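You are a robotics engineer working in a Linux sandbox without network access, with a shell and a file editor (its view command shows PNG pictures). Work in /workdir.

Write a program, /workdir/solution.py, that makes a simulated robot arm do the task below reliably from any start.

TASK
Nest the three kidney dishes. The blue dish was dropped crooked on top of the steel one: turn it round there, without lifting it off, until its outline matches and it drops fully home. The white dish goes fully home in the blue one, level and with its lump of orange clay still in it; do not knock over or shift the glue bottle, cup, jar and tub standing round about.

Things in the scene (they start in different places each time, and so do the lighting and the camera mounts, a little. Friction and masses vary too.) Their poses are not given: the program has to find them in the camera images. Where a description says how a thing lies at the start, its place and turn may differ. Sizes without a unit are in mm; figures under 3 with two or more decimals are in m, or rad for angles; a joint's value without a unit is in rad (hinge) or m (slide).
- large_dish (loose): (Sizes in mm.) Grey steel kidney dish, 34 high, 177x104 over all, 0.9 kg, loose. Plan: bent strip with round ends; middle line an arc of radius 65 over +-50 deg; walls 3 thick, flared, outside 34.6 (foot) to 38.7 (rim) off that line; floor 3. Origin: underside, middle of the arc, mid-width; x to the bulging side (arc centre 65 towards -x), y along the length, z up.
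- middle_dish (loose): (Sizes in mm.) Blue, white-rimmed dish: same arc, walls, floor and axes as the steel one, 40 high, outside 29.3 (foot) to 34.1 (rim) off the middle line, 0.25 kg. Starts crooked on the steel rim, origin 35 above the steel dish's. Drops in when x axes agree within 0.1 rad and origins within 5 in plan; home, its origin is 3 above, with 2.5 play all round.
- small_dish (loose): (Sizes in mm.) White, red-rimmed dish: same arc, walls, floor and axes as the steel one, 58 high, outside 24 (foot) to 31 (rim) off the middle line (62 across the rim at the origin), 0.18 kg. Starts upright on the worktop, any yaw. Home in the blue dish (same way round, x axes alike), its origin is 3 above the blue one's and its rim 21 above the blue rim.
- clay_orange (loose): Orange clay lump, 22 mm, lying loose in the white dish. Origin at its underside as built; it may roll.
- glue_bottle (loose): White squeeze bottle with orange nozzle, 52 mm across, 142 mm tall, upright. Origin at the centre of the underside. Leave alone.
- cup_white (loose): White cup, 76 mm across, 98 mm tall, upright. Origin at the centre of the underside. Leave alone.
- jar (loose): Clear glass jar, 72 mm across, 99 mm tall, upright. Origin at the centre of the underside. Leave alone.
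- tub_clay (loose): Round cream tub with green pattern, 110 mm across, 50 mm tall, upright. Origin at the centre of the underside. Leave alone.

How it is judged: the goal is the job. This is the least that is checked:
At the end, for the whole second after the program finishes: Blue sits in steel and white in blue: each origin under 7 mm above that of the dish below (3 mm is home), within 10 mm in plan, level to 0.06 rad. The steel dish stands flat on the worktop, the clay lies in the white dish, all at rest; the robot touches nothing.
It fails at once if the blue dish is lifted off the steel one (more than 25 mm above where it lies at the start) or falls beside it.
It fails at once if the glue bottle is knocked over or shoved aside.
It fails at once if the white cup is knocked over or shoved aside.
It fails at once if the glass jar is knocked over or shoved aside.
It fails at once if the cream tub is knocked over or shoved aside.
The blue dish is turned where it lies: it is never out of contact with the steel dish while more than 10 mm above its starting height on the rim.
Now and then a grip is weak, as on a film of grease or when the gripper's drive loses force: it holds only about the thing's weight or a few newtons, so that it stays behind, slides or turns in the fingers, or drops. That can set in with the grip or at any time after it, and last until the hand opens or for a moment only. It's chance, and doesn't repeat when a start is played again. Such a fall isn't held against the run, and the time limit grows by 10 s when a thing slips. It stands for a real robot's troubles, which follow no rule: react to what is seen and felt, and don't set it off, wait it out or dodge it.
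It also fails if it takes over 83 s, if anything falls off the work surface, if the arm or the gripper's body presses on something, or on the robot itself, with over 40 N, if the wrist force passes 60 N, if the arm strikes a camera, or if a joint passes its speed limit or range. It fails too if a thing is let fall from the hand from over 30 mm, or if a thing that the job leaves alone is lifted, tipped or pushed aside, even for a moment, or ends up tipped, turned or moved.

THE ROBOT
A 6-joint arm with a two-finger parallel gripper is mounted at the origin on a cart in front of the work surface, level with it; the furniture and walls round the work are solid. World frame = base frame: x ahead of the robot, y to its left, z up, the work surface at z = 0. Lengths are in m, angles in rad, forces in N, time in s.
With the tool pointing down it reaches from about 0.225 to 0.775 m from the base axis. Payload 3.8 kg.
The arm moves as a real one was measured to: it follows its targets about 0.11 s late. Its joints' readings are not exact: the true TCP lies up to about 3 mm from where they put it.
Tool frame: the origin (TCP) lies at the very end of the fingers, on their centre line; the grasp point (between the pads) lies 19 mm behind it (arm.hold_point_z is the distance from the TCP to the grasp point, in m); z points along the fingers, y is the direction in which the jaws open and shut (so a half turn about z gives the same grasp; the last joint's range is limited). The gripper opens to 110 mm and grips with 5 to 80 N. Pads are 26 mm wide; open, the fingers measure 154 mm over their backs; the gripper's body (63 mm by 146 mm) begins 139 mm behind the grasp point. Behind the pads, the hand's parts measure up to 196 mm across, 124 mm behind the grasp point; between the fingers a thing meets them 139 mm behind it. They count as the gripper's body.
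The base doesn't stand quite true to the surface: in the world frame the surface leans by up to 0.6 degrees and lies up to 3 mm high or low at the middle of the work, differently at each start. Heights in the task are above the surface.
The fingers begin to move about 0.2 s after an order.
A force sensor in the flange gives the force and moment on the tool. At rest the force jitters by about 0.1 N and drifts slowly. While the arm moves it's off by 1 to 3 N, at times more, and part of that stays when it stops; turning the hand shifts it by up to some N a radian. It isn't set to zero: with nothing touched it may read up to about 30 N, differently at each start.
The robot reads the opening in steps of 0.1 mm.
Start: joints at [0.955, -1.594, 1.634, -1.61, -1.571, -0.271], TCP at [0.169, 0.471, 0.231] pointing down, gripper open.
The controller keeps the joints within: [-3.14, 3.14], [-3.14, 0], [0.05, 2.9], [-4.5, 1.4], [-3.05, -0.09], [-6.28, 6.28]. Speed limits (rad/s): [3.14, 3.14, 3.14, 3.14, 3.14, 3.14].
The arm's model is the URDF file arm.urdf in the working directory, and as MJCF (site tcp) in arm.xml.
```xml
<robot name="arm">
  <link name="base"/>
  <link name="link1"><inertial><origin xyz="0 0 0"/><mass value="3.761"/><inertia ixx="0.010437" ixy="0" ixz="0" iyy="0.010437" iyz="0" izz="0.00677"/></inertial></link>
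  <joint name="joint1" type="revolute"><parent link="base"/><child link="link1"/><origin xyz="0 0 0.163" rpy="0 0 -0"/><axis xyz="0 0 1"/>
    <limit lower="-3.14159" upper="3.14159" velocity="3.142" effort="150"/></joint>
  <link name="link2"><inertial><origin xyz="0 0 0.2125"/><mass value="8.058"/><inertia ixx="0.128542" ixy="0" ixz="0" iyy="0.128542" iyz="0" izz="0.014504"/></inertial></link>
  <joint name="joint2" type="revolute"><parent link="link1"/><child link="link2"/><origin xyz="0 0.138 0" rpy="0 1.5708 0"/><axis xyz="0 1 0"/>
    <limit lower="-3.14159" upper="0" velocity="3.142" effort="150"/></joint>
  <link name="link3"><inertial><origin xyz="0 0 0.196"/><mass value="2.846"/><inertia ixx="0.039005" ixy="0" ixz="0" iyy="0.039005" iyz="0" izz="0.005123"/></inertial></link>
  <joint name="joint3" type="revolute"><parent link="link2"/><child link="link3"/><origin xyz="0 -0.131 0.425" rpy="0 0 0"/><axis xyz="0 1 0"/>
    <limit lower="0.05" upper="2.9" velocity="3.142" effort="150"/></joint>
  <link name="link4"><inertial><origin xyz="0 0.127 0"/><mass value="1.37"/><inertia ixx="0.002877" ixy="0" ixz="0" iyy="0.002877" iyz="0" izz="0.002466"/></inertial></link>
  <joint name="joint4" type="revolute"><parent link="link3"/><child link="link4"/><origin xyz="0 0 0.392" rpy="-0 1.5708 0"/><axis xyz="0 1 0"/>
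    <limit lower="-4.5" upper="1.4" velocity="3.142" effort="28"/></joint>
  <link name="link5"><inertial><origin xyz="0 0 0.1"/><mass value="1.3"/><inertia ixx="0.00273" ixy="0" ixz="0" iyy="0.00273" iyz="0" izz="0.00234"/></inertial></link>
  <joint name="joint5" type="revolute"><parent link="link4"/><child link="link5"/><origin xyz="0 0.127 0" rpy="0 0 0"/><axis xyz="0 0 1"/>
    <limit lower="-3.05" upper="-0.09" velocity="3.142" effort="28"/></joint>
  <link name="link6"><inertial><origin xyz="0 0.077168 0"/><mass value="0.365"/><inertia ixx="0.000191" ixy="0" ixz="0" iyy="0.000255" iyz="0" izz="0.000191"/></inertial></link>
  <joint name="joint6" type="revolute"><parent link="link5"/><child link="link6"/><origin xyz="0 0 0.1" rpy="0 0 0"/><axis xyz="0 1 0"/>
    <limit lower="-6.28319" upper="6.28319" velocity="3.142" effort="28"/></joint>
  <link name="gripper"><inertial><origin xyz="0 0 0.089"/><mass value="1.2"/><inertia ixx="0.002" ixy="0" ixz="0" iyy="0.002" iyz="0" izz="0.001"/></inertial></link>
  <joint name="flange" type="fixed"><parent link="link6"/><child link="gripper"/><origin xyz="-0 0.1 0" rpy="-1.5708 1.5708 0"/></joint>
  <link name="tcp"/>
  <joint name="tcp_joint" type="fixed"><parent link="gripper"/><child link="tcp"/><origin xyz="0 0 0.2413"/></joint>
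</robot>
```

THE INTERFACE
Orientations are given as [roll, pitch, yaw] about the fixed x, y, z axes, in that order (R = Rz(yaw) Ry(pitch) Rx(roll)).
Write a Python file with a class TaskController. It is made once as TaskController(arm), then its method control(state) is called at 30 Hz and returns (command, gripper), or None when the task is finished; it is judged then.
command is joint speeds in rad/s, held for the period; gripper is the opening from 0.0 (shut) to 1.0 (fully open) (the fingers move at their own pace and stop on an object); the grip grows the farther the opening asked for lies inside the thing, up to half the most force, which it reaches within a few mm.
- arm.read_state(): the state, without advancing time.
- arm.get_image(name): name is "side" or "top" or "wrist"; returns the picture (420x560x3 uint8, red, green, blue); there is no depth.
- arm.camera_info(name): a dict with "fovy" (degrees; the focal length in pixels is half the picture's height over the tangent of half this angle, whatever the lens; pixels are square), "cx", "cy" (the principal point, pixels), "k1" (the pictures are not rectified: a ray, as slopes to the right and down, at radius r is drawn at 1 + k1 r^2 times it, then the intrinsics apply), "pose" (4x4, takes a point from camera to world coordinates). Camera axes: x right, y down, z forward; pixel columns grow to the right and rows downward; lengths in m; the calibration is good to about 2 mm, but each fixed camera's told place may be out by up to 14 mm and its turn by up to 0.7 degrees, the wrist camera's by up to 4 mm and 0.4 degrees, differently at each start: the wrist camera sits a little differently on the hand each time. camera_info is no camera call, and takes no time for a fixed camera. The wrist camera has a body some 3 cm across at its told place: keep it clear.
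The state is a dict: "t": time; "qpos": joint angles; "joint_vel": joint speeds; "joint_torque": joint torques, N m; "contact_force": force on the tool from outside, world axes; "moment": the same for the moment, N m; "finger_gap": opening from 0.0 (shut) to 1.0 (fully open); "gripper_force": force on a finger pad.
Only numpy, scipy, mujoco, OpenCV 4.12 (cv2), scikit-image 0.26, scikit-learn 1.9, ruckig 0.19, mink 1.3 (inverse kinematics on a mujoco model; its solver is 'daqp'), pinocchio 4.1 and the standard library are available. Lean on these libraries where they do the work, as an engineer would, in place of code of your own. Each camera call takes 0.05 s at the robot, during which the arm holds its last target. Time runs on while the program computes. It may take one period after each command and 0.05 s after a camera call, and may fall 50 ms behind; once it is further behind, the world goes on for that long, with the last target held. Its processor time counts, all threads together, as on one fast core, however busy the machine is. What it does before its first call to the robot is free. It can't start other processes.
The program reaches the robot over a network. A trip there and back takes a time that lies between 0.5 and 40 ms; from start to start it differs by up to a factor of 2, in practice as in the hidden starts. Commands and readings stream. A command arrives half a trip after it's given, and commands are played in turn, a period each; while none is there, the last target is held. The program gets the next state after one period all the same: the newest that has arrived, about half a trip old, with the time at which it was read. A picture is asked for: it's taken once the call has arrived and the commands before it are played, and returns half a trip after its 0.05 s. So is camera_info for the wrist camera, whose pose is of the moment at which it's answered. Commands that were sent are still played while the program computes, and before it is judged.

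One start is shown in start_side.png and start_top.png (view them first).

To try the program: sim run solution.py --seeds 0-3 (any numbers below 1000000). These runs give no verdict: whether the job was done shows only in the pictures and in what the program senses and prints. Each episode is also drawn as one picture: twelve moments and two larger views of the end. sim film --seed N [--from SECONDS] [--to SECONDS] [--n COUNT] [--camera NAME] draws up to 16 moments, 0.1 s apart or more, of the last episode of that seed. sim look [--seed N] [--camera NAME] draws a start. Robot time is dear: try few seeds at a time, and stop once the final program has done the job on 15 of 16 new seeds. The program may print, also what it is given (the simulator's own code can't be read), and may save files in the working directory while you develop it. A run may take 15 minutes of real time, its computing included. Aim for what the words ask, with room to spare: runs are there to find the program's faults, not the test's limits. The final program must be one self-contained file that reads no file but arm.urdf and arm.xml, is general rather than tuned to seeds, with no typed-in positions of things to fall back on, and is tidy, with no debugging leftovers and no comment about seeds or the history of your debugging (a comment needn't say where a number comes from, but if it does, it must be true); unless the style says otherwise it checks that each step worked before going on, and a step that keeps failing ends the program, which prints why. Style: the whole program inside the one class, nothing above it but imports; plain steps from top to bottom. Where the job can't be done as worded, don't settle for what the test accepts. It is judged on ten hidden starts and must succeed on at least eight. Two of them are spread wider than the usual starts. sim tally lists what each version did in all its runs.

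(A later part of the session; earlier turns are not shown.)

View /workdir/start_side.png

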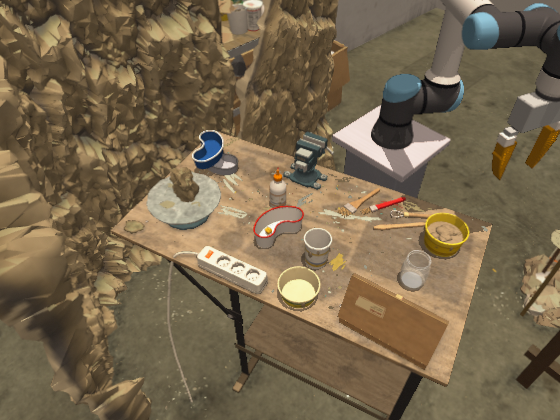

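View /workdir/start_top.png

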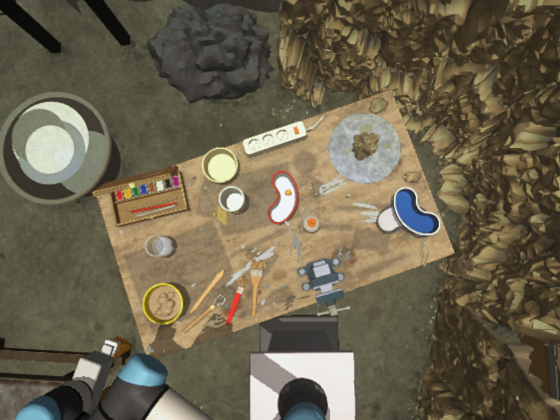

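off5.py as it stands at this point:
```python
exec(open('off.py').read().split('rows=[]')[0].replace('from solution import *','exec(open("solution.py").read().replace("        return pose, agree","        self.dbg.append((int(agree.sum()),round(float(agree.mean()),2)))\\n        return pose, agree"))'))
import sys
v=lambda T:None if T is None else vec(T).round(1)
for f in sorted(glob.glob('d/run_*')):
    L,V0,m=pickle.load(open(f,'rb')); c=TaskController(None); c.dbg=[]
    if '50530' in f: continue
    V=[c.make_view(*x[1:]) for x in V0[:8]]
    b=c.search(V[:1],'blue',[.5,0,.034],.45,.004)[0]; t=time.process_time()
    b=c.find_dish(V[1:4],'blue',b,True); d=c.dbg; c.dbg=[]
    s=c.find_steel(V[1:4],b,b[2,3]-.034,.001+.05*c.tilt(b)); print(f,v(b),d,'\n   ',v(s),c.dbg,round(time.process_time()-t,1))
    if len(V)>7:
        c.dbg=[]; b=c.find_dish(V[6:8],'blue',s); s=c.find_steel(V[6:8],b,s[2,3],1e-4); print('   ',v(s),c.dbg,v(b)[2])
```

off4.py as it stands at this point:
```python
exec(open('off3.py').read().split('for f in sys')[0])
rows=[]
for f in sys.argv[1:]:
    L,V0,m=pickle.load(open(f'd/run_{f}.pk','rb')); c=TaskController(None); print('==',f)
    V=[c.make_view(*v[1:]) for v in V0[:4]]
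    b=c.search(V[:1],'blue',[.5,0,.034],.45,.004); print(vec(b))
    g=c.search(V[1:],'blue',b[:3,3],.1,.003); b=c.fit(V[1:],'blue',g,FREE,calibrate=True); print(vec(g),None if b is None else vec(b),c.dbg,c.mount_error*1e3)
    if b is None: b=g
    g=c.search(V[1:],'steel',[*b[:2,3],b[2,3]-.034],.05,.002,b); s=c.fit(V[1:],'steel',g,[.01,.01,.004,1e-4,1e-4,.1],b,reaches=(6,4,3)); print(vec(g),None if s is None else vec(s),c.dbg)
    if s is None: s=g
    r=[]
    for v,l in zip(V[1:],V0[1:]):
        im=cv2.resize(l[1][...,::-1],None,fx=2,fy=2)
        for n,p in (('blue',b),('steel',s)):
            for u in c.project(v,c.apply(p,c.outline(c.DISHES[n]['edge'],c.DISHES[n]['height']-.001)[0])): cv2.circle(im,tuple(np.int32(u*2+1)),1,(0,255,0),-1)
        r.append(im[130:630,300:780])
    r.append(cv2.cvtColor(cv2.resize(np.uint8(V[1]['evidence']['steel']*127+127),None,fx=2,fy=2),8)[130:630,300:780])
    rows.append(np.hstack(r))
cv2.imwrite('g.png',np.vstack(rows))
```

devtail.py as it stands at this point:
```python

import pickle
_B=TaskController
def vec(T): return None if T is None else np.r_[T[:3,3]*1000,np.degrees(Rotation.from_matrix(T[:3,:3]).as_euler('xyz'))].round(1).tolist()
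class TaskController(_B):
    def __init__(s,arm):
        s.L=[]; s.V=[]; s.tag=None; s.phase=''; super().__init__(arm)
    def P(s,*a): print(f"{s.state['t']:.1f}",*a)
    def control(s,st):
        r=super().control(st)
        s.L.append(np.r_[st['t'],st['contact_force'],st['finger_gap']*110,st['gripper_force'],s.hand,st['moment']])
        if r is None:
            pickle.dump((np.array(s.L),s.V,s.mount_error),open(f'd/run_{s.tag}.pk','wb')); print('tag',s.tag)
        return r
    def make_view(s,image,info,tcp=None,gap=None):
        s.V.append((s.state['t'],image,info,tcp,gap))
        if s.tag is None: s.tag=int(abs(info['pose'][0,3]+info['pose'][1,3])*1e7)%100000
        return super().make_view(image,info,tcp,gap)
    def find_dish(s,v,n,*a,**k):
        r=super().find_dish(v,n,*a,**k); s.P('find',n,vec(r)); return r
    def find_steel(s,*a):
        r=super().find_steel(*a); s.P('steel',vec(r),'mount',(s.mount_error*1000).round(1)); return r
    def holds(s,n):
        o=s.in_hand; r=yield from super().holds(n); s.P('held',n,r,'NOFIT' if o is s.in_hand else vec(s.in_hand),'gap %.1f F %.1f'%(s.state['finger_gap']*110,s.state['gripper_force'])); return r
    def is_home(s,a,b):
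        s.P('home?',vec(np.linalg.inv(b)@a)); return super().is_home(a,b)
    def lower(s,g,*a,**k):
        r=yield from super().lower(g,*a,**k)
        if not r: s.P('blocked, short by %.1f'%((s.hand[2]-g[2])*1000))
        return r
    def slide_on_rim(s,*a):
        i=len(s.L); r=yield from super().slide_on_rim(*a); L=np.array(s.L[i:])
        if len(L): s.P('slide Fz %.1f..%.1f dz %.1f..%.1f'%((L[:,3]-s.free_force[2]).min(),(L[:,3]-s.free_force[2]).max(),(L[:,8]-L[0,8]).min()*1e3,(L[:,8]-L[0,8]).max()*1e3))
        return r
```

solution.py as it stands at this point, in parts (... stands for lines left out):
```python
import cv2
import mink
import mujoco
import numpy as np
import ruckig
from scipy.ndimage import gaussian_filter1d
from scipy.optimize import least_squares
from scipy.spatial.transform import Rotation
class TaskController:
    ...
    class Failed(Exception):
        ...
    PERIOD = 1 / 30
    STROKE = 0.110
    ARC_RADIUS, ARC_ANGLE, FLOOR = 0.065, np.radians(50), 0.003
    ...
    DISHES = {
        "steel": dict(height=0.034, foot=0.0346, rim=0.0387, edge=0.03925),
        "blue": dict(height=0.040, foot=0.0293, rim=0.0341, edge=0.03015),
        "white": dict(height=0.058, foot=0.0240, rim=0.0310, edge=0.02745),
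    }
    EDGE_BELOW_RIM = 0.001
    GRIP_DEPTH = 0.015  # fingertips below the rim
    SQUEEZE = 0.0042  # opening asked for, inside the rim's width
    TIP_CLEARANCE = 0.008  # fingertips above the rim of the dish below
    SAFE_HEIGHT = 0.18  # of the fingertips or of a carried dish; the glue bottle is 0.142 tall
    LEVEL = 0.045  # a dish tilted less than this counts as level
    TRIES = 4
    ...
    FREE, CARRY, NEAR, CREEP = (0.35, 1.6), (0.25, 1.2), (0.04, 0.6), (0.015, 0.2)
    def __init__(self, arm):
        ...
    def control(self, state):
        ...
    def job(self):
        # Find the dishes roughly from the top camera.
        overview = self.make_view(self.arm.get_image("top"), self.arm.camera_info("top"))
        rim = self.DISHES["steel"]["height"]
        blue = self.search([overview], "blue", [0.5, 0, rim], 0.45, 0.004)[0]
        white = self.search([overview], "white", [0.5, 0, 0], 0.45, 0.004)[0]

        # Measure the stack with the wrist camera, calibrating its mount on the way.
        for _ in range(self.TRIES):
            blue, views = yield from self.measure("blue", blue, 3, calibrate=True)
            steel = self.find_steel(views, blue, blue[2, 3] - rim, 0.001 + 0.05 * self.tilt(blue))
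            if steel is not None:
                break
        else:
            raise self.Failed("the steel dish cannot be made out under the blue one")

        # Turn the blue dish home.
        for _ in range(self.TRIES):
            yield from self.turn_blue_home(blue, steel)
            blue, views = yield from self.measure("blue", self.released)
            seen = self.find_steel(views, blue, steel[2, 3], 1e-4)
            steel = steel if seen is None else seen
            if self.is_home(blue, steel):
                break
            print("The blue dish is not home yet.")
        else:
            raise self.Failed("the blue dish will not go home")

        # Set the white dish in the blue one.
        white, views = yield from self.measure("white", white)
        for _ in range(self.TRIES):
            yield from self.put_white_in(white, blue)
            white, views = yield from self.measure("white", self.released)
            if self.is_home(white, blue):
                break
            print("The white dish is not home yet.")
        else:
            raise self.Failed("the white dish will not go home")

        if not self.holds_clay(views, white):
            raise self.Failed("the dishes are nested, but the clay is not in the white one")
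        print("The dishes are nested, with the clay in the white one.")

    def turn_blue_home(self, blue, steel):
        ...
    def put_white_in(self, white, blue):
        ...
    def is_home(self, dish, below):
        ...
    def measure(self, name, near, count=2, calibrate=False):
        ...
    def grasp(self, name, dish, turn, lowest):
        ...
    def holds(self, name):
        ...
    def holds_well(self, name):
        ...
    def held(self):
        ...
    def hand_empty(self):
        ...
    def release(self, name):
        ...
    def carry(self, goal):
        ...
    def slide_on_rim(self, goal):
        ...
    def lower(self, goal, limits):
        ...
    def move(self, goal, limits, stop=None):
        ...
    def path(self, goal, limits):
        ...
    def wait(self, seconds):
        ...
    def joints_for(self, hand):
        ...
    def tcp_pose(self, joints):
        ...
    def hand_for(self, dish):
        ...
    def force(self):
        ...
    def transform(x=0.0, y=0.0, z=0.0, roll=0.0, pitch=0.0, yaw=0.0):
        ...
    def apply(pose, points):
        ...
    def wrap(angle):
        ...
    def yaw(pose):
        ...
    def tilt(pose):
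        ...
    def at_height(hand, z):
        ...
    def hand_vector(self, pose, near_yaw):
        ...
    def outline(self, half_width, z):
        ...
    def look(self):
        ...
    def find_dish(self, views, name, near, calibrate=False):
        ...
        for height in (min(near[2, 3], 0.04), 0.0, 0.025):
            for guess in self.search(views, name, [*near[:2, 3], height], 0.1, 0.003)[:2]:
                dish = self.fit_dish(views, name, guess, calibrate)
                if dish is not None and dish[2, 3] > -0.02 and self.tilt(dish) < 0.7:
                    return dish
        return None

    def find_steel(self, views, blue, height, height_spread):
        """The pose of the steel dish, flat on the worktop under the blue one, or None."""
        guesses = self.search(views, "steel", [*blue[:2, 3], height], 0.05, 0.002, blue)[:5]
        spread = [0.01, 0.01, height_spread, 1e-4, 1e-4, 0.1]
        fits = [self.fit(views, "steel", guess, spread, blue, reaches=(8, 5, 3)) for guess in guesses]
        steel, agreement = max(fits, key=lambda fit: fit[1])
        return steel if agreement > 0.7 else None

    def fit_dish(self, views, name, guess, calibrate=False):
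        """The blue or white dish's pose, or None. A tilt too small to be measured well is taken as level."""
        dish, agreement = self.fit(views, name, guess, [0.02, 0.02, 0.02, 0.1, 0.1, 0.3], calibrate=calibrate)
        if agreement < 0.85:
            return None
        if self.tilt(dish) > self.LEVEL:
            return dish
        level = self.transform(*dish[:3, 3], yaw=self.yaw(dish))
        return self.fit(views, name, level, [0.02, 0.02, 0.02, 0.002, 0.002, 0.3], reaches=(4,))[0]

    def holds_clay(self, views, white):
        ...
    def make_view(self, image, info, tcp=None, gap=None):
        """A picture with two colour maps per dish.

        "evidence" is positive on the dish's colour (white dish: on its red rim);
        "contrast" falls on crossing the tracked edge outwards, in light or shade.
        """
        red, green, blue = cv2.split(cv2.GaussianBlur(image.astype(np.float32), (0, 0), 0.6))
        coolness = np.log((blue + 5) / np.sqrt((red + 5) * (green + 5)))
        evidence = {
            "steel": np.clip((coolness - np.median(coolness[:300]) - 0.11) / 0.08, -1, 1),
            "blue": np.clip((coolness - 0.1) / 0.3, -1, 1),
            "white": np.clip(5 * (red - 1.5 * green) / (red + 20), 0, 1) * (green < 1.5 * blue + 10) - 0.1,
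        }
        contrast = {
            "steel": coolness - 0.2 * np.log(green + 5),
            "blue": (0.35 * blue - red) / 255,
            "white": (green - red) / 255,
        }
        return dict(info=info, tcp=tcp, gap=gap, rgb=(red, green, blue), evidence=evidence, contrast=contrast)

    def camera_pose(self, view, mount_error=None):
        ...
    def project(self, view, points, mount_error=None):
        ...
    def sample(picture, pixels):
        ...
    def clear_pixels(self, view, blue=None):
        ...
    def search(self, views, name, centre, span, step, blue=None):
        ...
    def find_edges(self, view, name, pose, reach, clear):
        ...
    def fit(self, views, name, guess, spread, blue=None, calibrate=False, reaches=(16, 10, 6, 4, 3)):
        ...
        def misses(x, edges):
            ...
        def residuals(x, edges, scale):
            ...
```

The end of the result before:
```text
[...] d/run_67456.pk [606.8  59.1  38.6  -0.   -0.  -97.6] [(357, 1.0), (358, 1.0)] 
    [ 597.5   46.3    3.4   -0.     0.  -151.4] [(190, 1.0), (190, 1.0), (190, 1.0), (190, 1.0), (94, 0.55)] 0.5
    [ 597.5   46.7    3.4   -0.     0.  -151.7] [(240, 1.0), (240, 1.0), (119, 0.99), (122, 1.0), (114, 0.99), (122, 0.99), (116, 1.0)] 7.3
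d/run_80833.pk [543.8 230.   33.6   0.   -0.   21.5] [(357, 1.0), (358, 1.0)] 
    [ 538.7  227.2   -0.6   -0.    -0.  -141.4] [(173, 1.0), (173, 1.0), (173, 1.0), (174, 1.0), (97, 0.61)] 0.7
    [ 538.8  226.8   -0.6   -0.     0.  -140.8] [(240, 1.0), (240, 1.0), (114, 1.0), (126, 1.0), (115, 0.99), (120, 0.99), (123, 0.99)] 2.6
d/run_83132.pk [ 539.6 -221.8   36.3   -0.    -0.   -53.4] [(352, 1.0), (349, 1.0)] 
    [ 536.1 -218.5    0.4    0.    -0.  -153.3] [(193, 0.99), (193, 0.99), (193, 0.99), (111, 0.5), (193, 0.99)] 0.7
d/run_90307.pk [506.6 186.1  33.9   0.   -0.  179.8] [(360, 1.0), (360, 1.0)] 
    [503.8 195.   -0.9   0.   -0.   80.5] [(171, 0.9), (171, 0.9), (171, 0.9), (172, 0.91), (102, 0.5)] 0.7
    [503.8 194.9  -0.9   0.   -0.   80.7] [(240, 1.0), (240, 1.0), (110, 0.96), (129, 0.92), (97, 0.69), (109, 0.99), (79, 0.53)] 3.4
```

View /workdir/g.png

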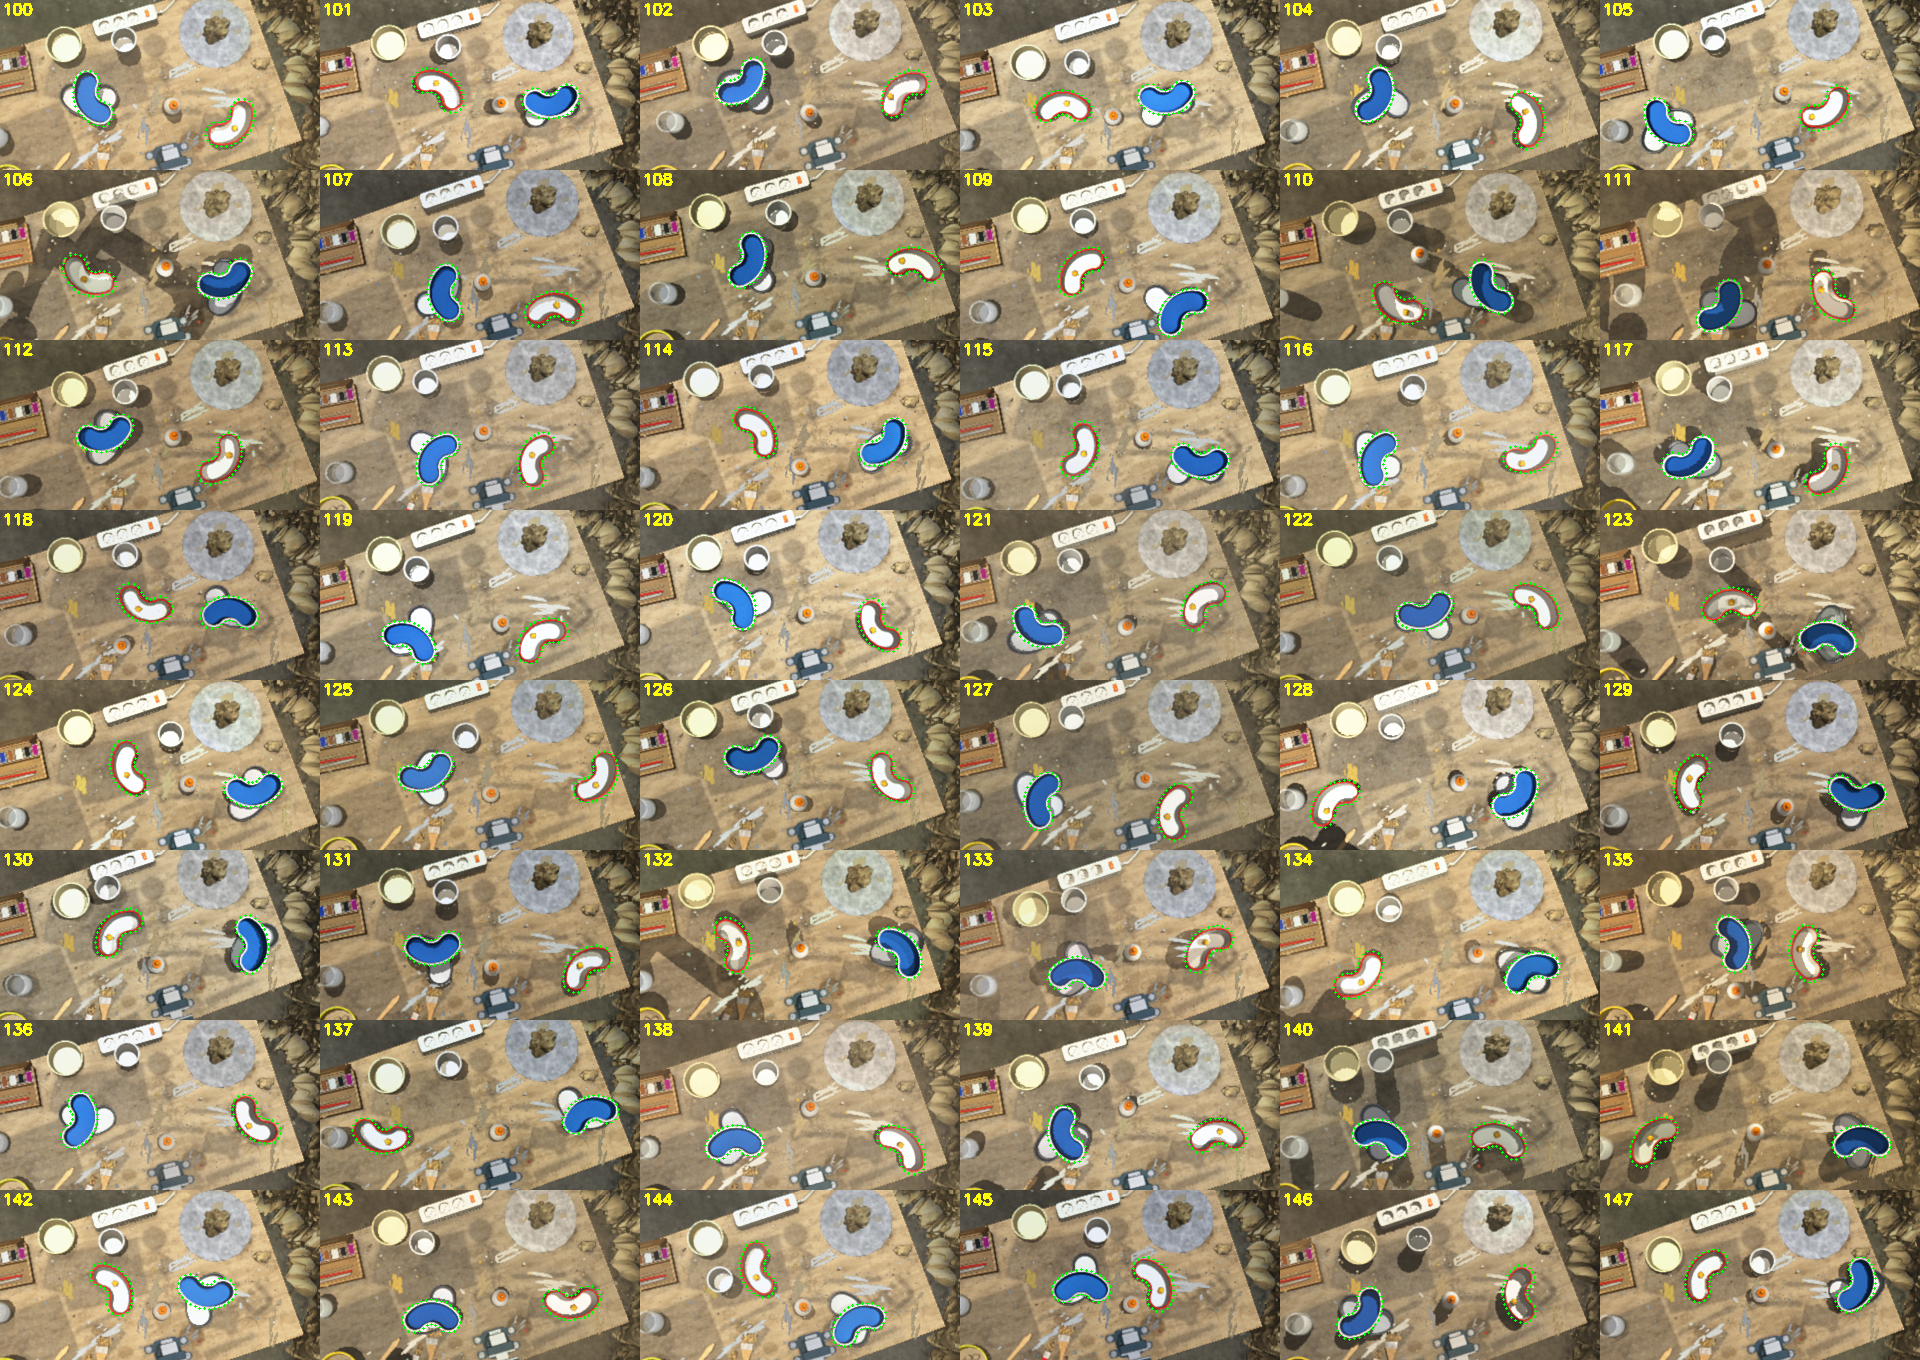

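```bash
cd /workdir; cat > off6.py <<'E'
exec(open('off5.py').read().split('for f in sorted')[0])
rows=[]
for f,sl,sp in (('63805',slice(1,4),(.479,-.1895,-.0009,0,0,np.radians(102))),('1683',slice(6,9),(.5189,-.3053,-.0069,0,0,np.radians(5)))):
    L,V0,m=pickle.load(open(f'd/run_{f}.pk','rb')); c=TaskController(None); c.dbg=[]; c.mount_error=m
    V=[c.make_view(*x[1:]) for x in V0[sl]][:2]; s=c.transform(*sp); b=c.find_dish(V,'blue',s)
    print([v(g) for g in c.search(V,'steel',s[:3,3],.05,.002,b)[:3]])
    r=[]
    for w,l in zip(V,V0[sl]):
        im=cv2.resize(l[1][...,::-1],None,fx=3,fy=3)
        P,E,A=c.find_edges(w,'steel',s,3,c.clear_pixels(w,b)); U=c.project(w,c.apply(s,P))
        for u,e in zip(U,E):
            cv2.circle(im,tuple(np.int32(u*3+1.5)),2,(0,255,0) if np.linalg.norm(u-e)<1.2 else (0,0,255) if np.linalg.norm(u-e)<100 else (255,0,255),-1)
        r+= [im[250:800,570:1060],cv2.cvtColor(cv2.resize(np.uint8(w['evidence']['steel']*127+127),None,fx=3,fy=3),8)[250:800,570:1060]]
    rows.append(np.hstack(r))
cv2.imwrite('g.png',np.vstack(rows))
E
python off6.py
```

View /workdir/g.png

```text
[array([ 485. , -191.5,   -0.9,    0. ,    0. ,   96. ]), array([ 489. , -193.5,   -0.9,    0. ,    0. ,   90. ]), array([ 483. , -191.5,   -0.9,    0. ,    0. ,  102. ])]
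[array([ 510.9, -289.3,   -6.9,    0. ,    0. ,  156. ]), array([ 508.9, -291.3,   -6.9,    0. ,    0. ,  162. ]), array([ 516.9, -283.3,   -6.9,    0. ,    0. ,  150. ])]
```

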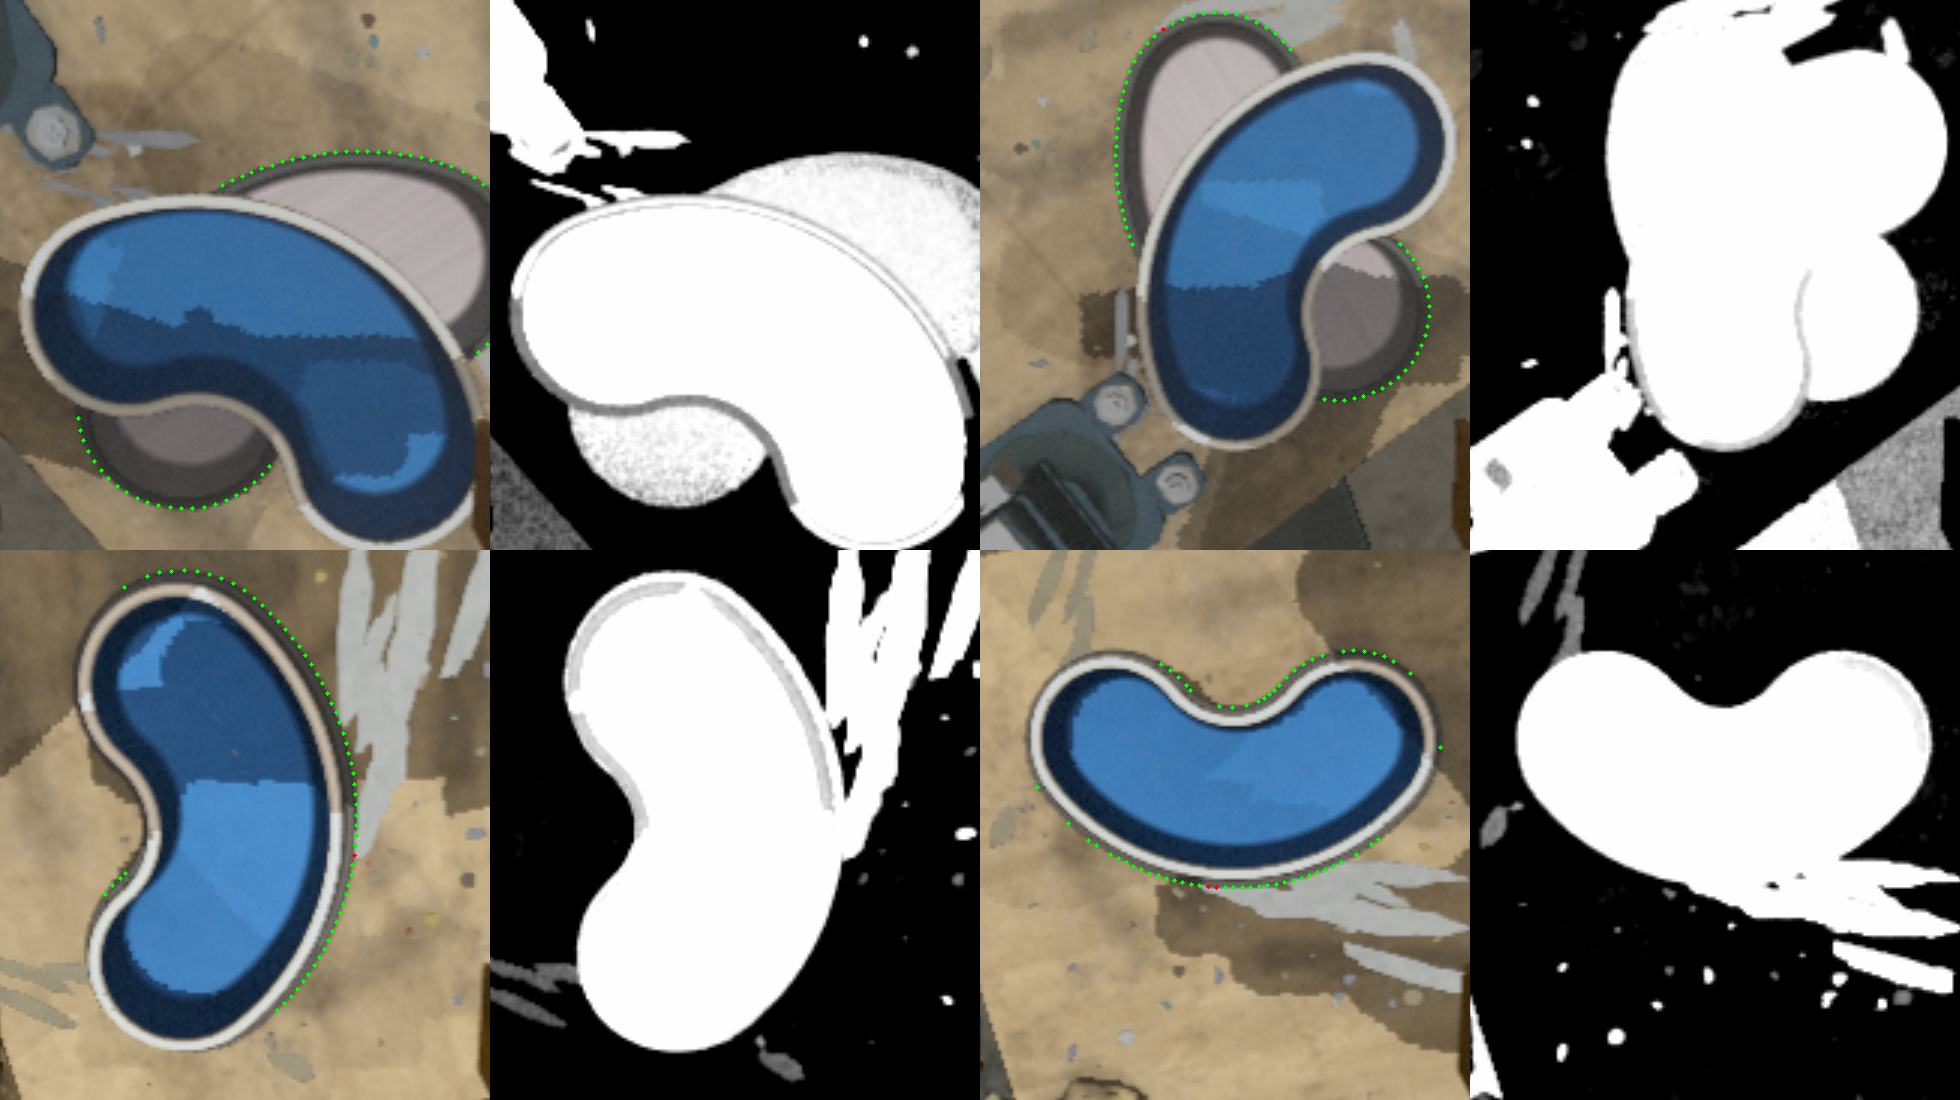

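```bash
cd /workdir; python - <<'E'
s=open('solution.py').read()
s=s.replace('''        evidence = {
            "steel": np.clip((coolness - np.median(coolness[:300]) - 0.11) / 0.08, -1, 1),''','''        worktop = np.percentile(coolness[80:280, 160:400], 30)
        evidence = {
            "steel": np.clip((coolness - worktop - 0.12) / 0.08, -1, 1),''')
a=s.index("    def find_steel("); b=s.index("    def fit_dish(")
s=s[:a]+'''    def find_steel(self, views, blue, near, height_spread):
        """The pose of the steel dish, flat on the worktop close to `near` and under blue, or None."""
        spread = [0.01, 0.01, height_spread, 1e-4, 1e-4, 0.1]
        best, needed = None, 0.75
        for guess in [near] + self.search(views, "steel", near[:3, 3], 0.05, 0.002, blue)[:20]:
            steel, agreement = self.fit(views, "steel", guess, spread, blue, reaches=(8, 5, 3))
            if agreement > needed:
                best, needed = steel, agreement
            if agreement > 0.92:
                break
        return best

'''+s[b:]
s=s.replace('''            steel = self.find_steel(views, blue, blue[2, 3] - rim, 0.001 + 0.05 * self.tilt(blue))
''','''            below = self.transform(*blue[:2, 3], blue[2, 3] - rim)
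            steel = self.find_steel(views, blue, below, 0.001 + 0.05 * self.tilt(blue))
''').replace("self.find_steel(views, blue, steel[2, 3], 1e-4)","self.find_steel(views, blue, steel, 1e-4)")
open('solution.py','w').write(s)
s=open('off5.py').read().replace("b,b[2,3]-.034,","b,c.transform(*b[:2,3],b[2,3]-.034),").replace("b,s[2,3],","b,s,")
open('off5.py','w').write(s)
s=open('devtail.py').read()
s=s.replace("        if r is None:\n","        if r is None:\n            s.E=[s.arm.get_image(n) for n in ('side','top')]; pickle.dump(s.S0+s.E,open(f'd/end_{s.tag}.pk','wb'))\n")
s=s.replace("        r=super().control(st)\n","        if not s.L: s.S0=[s.arm.get_image(n) for n in ('side','top')]\n        r=super().control(st)\n")
s=s.replace("s.P('steel',vec(r),'mount',(s.mount_error*1000).round(1))","s.P('steel',vec(r))")
open('devtail.py','w').write(s)
E
OMP_NUM_THREADS=1 python off5.py | grep -v ^d/; cat solution.py devtail.py > dev.py; sim run dev.py --seeds 4,107,111,112,123,128
```

```text
    [ 518.9 -305.3   -6.9    0.    -0.     5. ] [(181, 1.0)] 0.3
    [ 518.7 -305.5   -6.9    0.    -0.     4.8] [(240, 1.0), (240, 1.0), (120, 0.98)] -3.0
    [ 533.3 -218.2   -1.7    0.    -0.    35.3] [(14, 0.08), (179, 0.99)] 0.3
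    [ 533.2 -218.2   -1.6    0.    -0.    35.4] [(240, 1.0), (240, 1.0), (125, 1.0)] 2.4
    [648.2 120.3   3.2  -0.    0.  -25.5] [(94, 0.55), (165, 1.0)] 0.3
    [648.  120.    3.2  -0.    0.  -26. ] [(240, 1.0), (240, 1.0), (112, 0.99)] 6.9
    [ 569.8  117.2   -1.9   -0.     0.  -160.3] [(70, 0.37), (184, 0.99)] 0.3
    [ 570.   117.2   -1.9   -0.     0.  -160.4] [(240, 1.0), (240, 1.0), (119, 1.0)] 2.3
    [497.1 122.8  -5.8   0.    0.   96.5] [(10, 0.06), (163, 1.0)] 0.4
    [497.1 122.8  -5.8   0.   -0.   96.7] [(240, 1.0), (240, 1.0), (117, 0.99)] -2.0
    [ 479.1 -189.5   -0.8    0.    -0.   101.9] [(10, 0.06), (176, 0.93)] 0.3
    [ 524.    57.1   -1.8   -0.    -0.  -149.2] [(75, 0.41), (187, 0.99)] 0.5
    [ 524.2   57.    -1.8   -0.    -0.  -149.1] [(240, 1.0), (240, 1.0), (129, 1.0)] 2.2
    [ 597.5   46.3    3.4   -0.     0.  -151.4] [(61, 0.31), (190, 1.0)] 0.3
    [ 597.6   46.4    3.4   -0.     0.  -151.4] [(240, 1.0), (240, 1.0), (119, 0.99)] 7.3
    [ 538.7  227.2   -0.6   -0.    -0.  -141.3] [(51, 0.31), (173, 1.0)] 0.5
    [ 538.7  226.9   -0.6   -0.     0.  -140.9] [(240, 1.0), (240, 1.0), (118, 1.0)] 2.6
    [ 536.1 -218.5    0.4    0.    -0.  -153.3] [(51, 0.26), (193, 0.99)] 0.5
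    [503.8 195.   -0.9   0.   -0.   80.5] [(27, 0.15), (171, 0.9), (171, 0.9), (171, 0.9), (172, 0.91), (102, 0.5), (103, 0.5), (173, 0.92), (107, 0.52), (104, 0.5), (113, 0.59), (173, 0.92), (65, 0.34), (89, 0.45), (66, 0.36), (68, 0.34), (87, 0.45), (108, 0.52), (66, 0.36), (65, 0.35), (71, 0.36)] 1.7
    [503.7 194.9  -0.9   0.   -0.   80.8] [(240, 1.0), (240, 1.0), (111, 0.97)] 3.5
seed 4: ran (44.0 s, 1.01 s of it while the program computed)
  peaks (forces smoothed over 0.04 s; joint_speed as a share of its limit): {'wrist_N': 3.87, 'joint_speed': 0.53}
  printed:
    7.0 find blue [486.9, -198.4, 34.4, 0.0, 0.0, 40.5]
    7.0 steel [479.1, -189.5, -0.6, 0.0, -0.0, 101.9]
    11.8 held blue True [-0.8, 1.9, 25.4, 180.0, -0.0, 90.4] gap 65.0 F 37.8
    14.2 slide Fz -3.3..1.1 dz -0.4..0.0
    14.6 held blue True [-0.7, 1.7, 25.1, 179.9, -0.1, 90.2] gap 65.0 F 37.7
    20.9 find blue [479.0, -191.2, 4.2, 0.0, -0.0, 102.0]
    20.9 steel [479.1, -189.8, -0.6, 0.0, -0.0, 102.0]
    20.9 home? [-1.4, 0.3, 4.8, 0.0, -0.0, 0.0]
    25.0 find white [571.0, 228.6, -1.1, -0.0, 0.0, 58.3]
    30.1 held white True [-0.3, 1.7, 43.2, 180.0, 0.0, 90.0] gap 58.6 F 34.5
    33.9 held white True [-0.3, 1.5, 43.2, 180.0, -0.0, 89.9] gap 58.6 F 34.5
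    35.3 held white True [-0.3, 1.5, 43.2, 179.9, -0.0, 89.8] gap 58.6 F 34.5
    42.4 find white [479.2, -192.4, 6.9, -0.0, 0.0, 101.8]
    42.4 home? [-1.2, 0.1, 2.7, -0.0, 0.0, -0.2]
    The dishes are nested, with the clay in the white one.
    tag 63805
seed 107: stopped at 25.01 s: the force at the wrist passed 60 N (25.01 s, 0.69 s of it while the program computed)
  peaks (forces smoothed over 0.04 s; joint_speed as a share of its limit): {'wrist_N': 64.59, 'joint_speed': 0.53}
  printed:
    6.4 find blue [497.3, 111.4, 31.4, 0.0, -0.0, 94.2]
    6.4 steel [493.2, 103.2, -3.2, 0.0, -0.0, -129.3]
    11.2 held blue True [0.5, -2.4, 26.5, -180.0, -0.0, -90.4] gap 64.8 F 37.3
    15.7 slide Fz -1.4..0.9 dz -0.1..0.1
    16.0 held blue True [-2.1, -3.4, 23.4, -176.0, 2.0, -89.7] gap 65.1 F 13.4
    22.9 find blue [536.1, 47.1, 9.5, -11.7, 10.6, -114.7]
    22.9 steel [473.9, 143.2, -3.2, 0.0, -0.0, -53.9]
    22.9 home? [114.3, -6.4, 12.8, -11.7, 10.6, -60.7]
    The blue dish is not home yet.
seed 111: ran (42.71 s, 1.0 s of it while the program computed)
  peaks (forces smoothed over 0.04 s; joint_speed as a share of its limit): {'wrist_N': 2.8, 'joint_speed': 0.53}
  printed:
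    6.2 find blue [454.7, 102.8, 35.7, 0.0, -0.0, -127.3]
    6.2 steel [441.5, 104.7, 0.4, 0.0, -0.0, 160.8]
    11.1 held blue True [0.2, -2.3, 26.1, -180.0, -0.0, -90.5] gap 64.8 F 37.2
    13.8 slide Fz -2.7..1.1 dz -0.2..0.1
    14.1 held blue True [0.1, -2.3, 26.1, -180.0, -0.1, -90.5] gap 64.8 F 37.1
    20.3 find blue [443.3, 105.0, 5.1, 0.0, -0.0, 160.5]
    20.3 steel [441.8, 104.9, 0.4, 0.0, -0.0, 160.7]
    20.3 home? [-1.4, -0.5, 4.6, 0.0, -0.0, -0.2]
    24.1 find white [477.1, -193.5, 2.3, 0.0, 0.0, 125.5]
    29.1 held white True [0.4, 1.4, 44.2, 180.0, -0.0, 90.3] gap 58.6 F 34.4
    32.5 held white True [0.4, 1.4, 44.4, 180.0, -0.0, 90.3] gap 58.6 F 34.4
    33.8 held white True [0.4, 1.3, 44.0, 180.0, -0.1, 90.2] gap 58.6 F 34.4
    41.1 find white [444.1, 104.5, 8.7, 0.0, -0.0, 160.2]
    41.1 home? [-1.0, 0.1, 3.6, 0.0, 0.0, -0.4]
    The dishes are nested, with the clay in the white one.
    tag 25355
seed 112: ran (42.16 s, 0.93 s of it while the program computed)
  peaks (forces smoothed over 0.04 s; joint_speed as a share of its limit): {'wrist_N': 3.62, 'joint_speed': 0.52}
  printed:
    6.4 find blue [576.5, 159.8, 31.0, 0.0, -0.0, -164.1]
    6.4 steel [582.8, 153.5, -3.6, 0.0, -0.0, -103.9]
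    10.9 held blue True [-0.0, -2.2, 26.1, -180.0, -0.0, -90.5] gap 64.8 F 37.3
    13.2 slide Fz -2.7..0.8 dz -0.3..0.0
    13.5 held blue True [-0.1, -2.2, 25.9, -179.9, -0.0, -90.4] gap 64.8 F 37.2
    19.7 find blue [582.9, 155.0, 0.1, -0.0, -0.0, -103.2]
    19.7 steel [582.5, 153.7, -3.6, 0.0, -0.0, -103.8]
    19.7 home? [-1.3, 0.1, 3.7, -0.0, -0.0, 0.6]
    23.6 find white [503.1, -194.1, -1.8, 0.0, -0.0, -125.6]
    28.5 held white True [0.0, -2.1, 44.6, -180.0, -0.0, -90.4] gap 58.6 F 34.3
    32.0 held white True [0.0, -2.0, 44.6, -179.9, -0.0, -90.4] gap 58.6 F 34.3
    33.4 held white True [-0.0, -2.1, 44.4, -179.9, -0.0, -90.4] gap 58.6 F 34.3
    40.6 find white [582.7, 156.0, 3.7, 0.0, -0.0, -103.4]
    40.6 home? [-1.0, -0.4, 3.6, 0.0, 0.0, -0.2]
    The dishes are nested, with the clay in the white one.
    tag 97234
seed 123: ran (43.68 s, 0.72 s of it while the program computed)
  peaks (forces smoothed over 0.04 s; joint_speed as a share of its limit): {'wrist_N': 3.61, 'joint_speed': 0.52}
  printed:
    7.0 find blue [480.5, -221.9, 36.6, 0.0, 0.0, -5.9]
    7.0 steel [479.8, -220.3, 1.5, 0.0, -0.0, 90.8]
    11.3 held blue True [-0.2, 1.9, 25.7, 180.0, -0.0, 90.2] gap 65.0 F 37.4
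    14.7 slide Fz -3.5..0.8 dz -0.5..0.1
    15.0 held blue True [-0.3, 1.9, 25.4, 179.9, -0.0, 90.2] gap 64.8 F 37.3
    21.2 find blue [479.7, -221.6, 5.9, 0.0, -0.0, 91.1]
    21.2 steel [479.8, -220.2, 1.5, 0.0, -0.0, 91.1]
    21.2 home? [-1.4, 0.1, 4.3, 0.0, -0.0, 0.0]
    25.0 find white [575.8, 70.7, 3.6, 0.0, 0.0, 8.4]
    30.4 held white True [0.3, 1.8, 44.2, 180.0, 0.0, 90.0] gap 58.6 F 34.2
    33.7 held white True [0.1, 1.8, 44.0, 180.0, -0.0, 89.9] gap 58.6 F 34.2
    35.0 held white True [0.1, 1.7, 44.0, 179.9, -0.0, 89.9] gap 58.6 F 34.2
    42.1 find white [479.8, -222.6, 9.4, -0.0, -0.0, 91.1]
    42.1 home? [-1.0, -0.1, 3.5, -0.0, 0.0, -0.0]
    The dishes are nested, with the clay in the white one.
    tag 32514
seed 128: ran (44.64 s, 0.61 s of it while the program computed)
  peaks (forces smoothed over 0.04 s; joint_speed as a share of its limit): {'wrist_N': 3.62, 'joint_speed': 0.52}
  printed:
    7.0 find blue [481.4, -256.8, 32.5, -0.0, -0.0, -133.9]
    7.0 steel [478.5, -262.4, -2.5, 0.0, -0.0, -77.5]
    11.9 held blue True [-0.5, -2.1, 25.7, -180.0, -0.0, -90.0] gap 64.8 F 37.4
    14.1 slide Fz -3.9..0.9 dz -0.2..0.1
    14.4 held blue True [-0.5, -2.1, 25.8, -180.0, 0.0, -90.1] gap 64.8 F 37.3
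    20.6 find blue [479.0, -261.4, 2.2, 0.0, -0.0, -76.9]
    20.6 steel [478.4, -262.5, -2.5, 0.0, -0.0, -77.6]
    20.6 home? [-1.0, 0.8, 4.7, 0.0, -0.0, 0.7]
    25.1 find white [498.7, 303.7, -0.7, 0.0, -0.0, 41.3]
    30.3 held white True [-0.0, 1.7, 43.7, -180.0, 0.0, 90.5] gap 58.6 F 34.5
    34.6 held white True [-0.0, 1.8, 44.4, -180.0, 0.1, 90.6] gap 58.6 F 34.5
    35.9 held white True [0.0, 1.8, 44.5, -179.9, 0.1, 90.6] gap 58.6 F 34.5
    43.1 find white [478.8, -260.4, 4.2, -0.0, -0.0, -77.1]
    43.1 home? [-1.0, 0.1, 2.0, -0.0, -0.0, -0.2]
    The dishes are nested, with the clay in the white one.
    tag 20967
seed 4 drawn, picture: /workdir/pics/film_26_4.png
seed 107 drawn, picture: /workdir/pics/film_26_107.png
seed 111 drawn, picture: /workdir/pics/film_26_111.png
seed 112 drawn, picture: /workdir/pics/film_26_112.png
seed 123 drawn, picture: /workdir/pics/film_26_123.png
seed 128 drawn, picture: /workdir/pics/film_26_128.png
6 run
```

```bash
cd /workdir; sim film --seed 107 --from 11 --to 20 --n 16 --camera wrist;  sim film --seed 107 --from 15 --to 25 --n 12 --camera side
```

```text
picture: /workdir/pics/part_0_107.png
picture: /workdir/pics/part_1_107.png
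```

View /workdir/pics/part_0_107.png

View /workdir/pics/part_1_107.png

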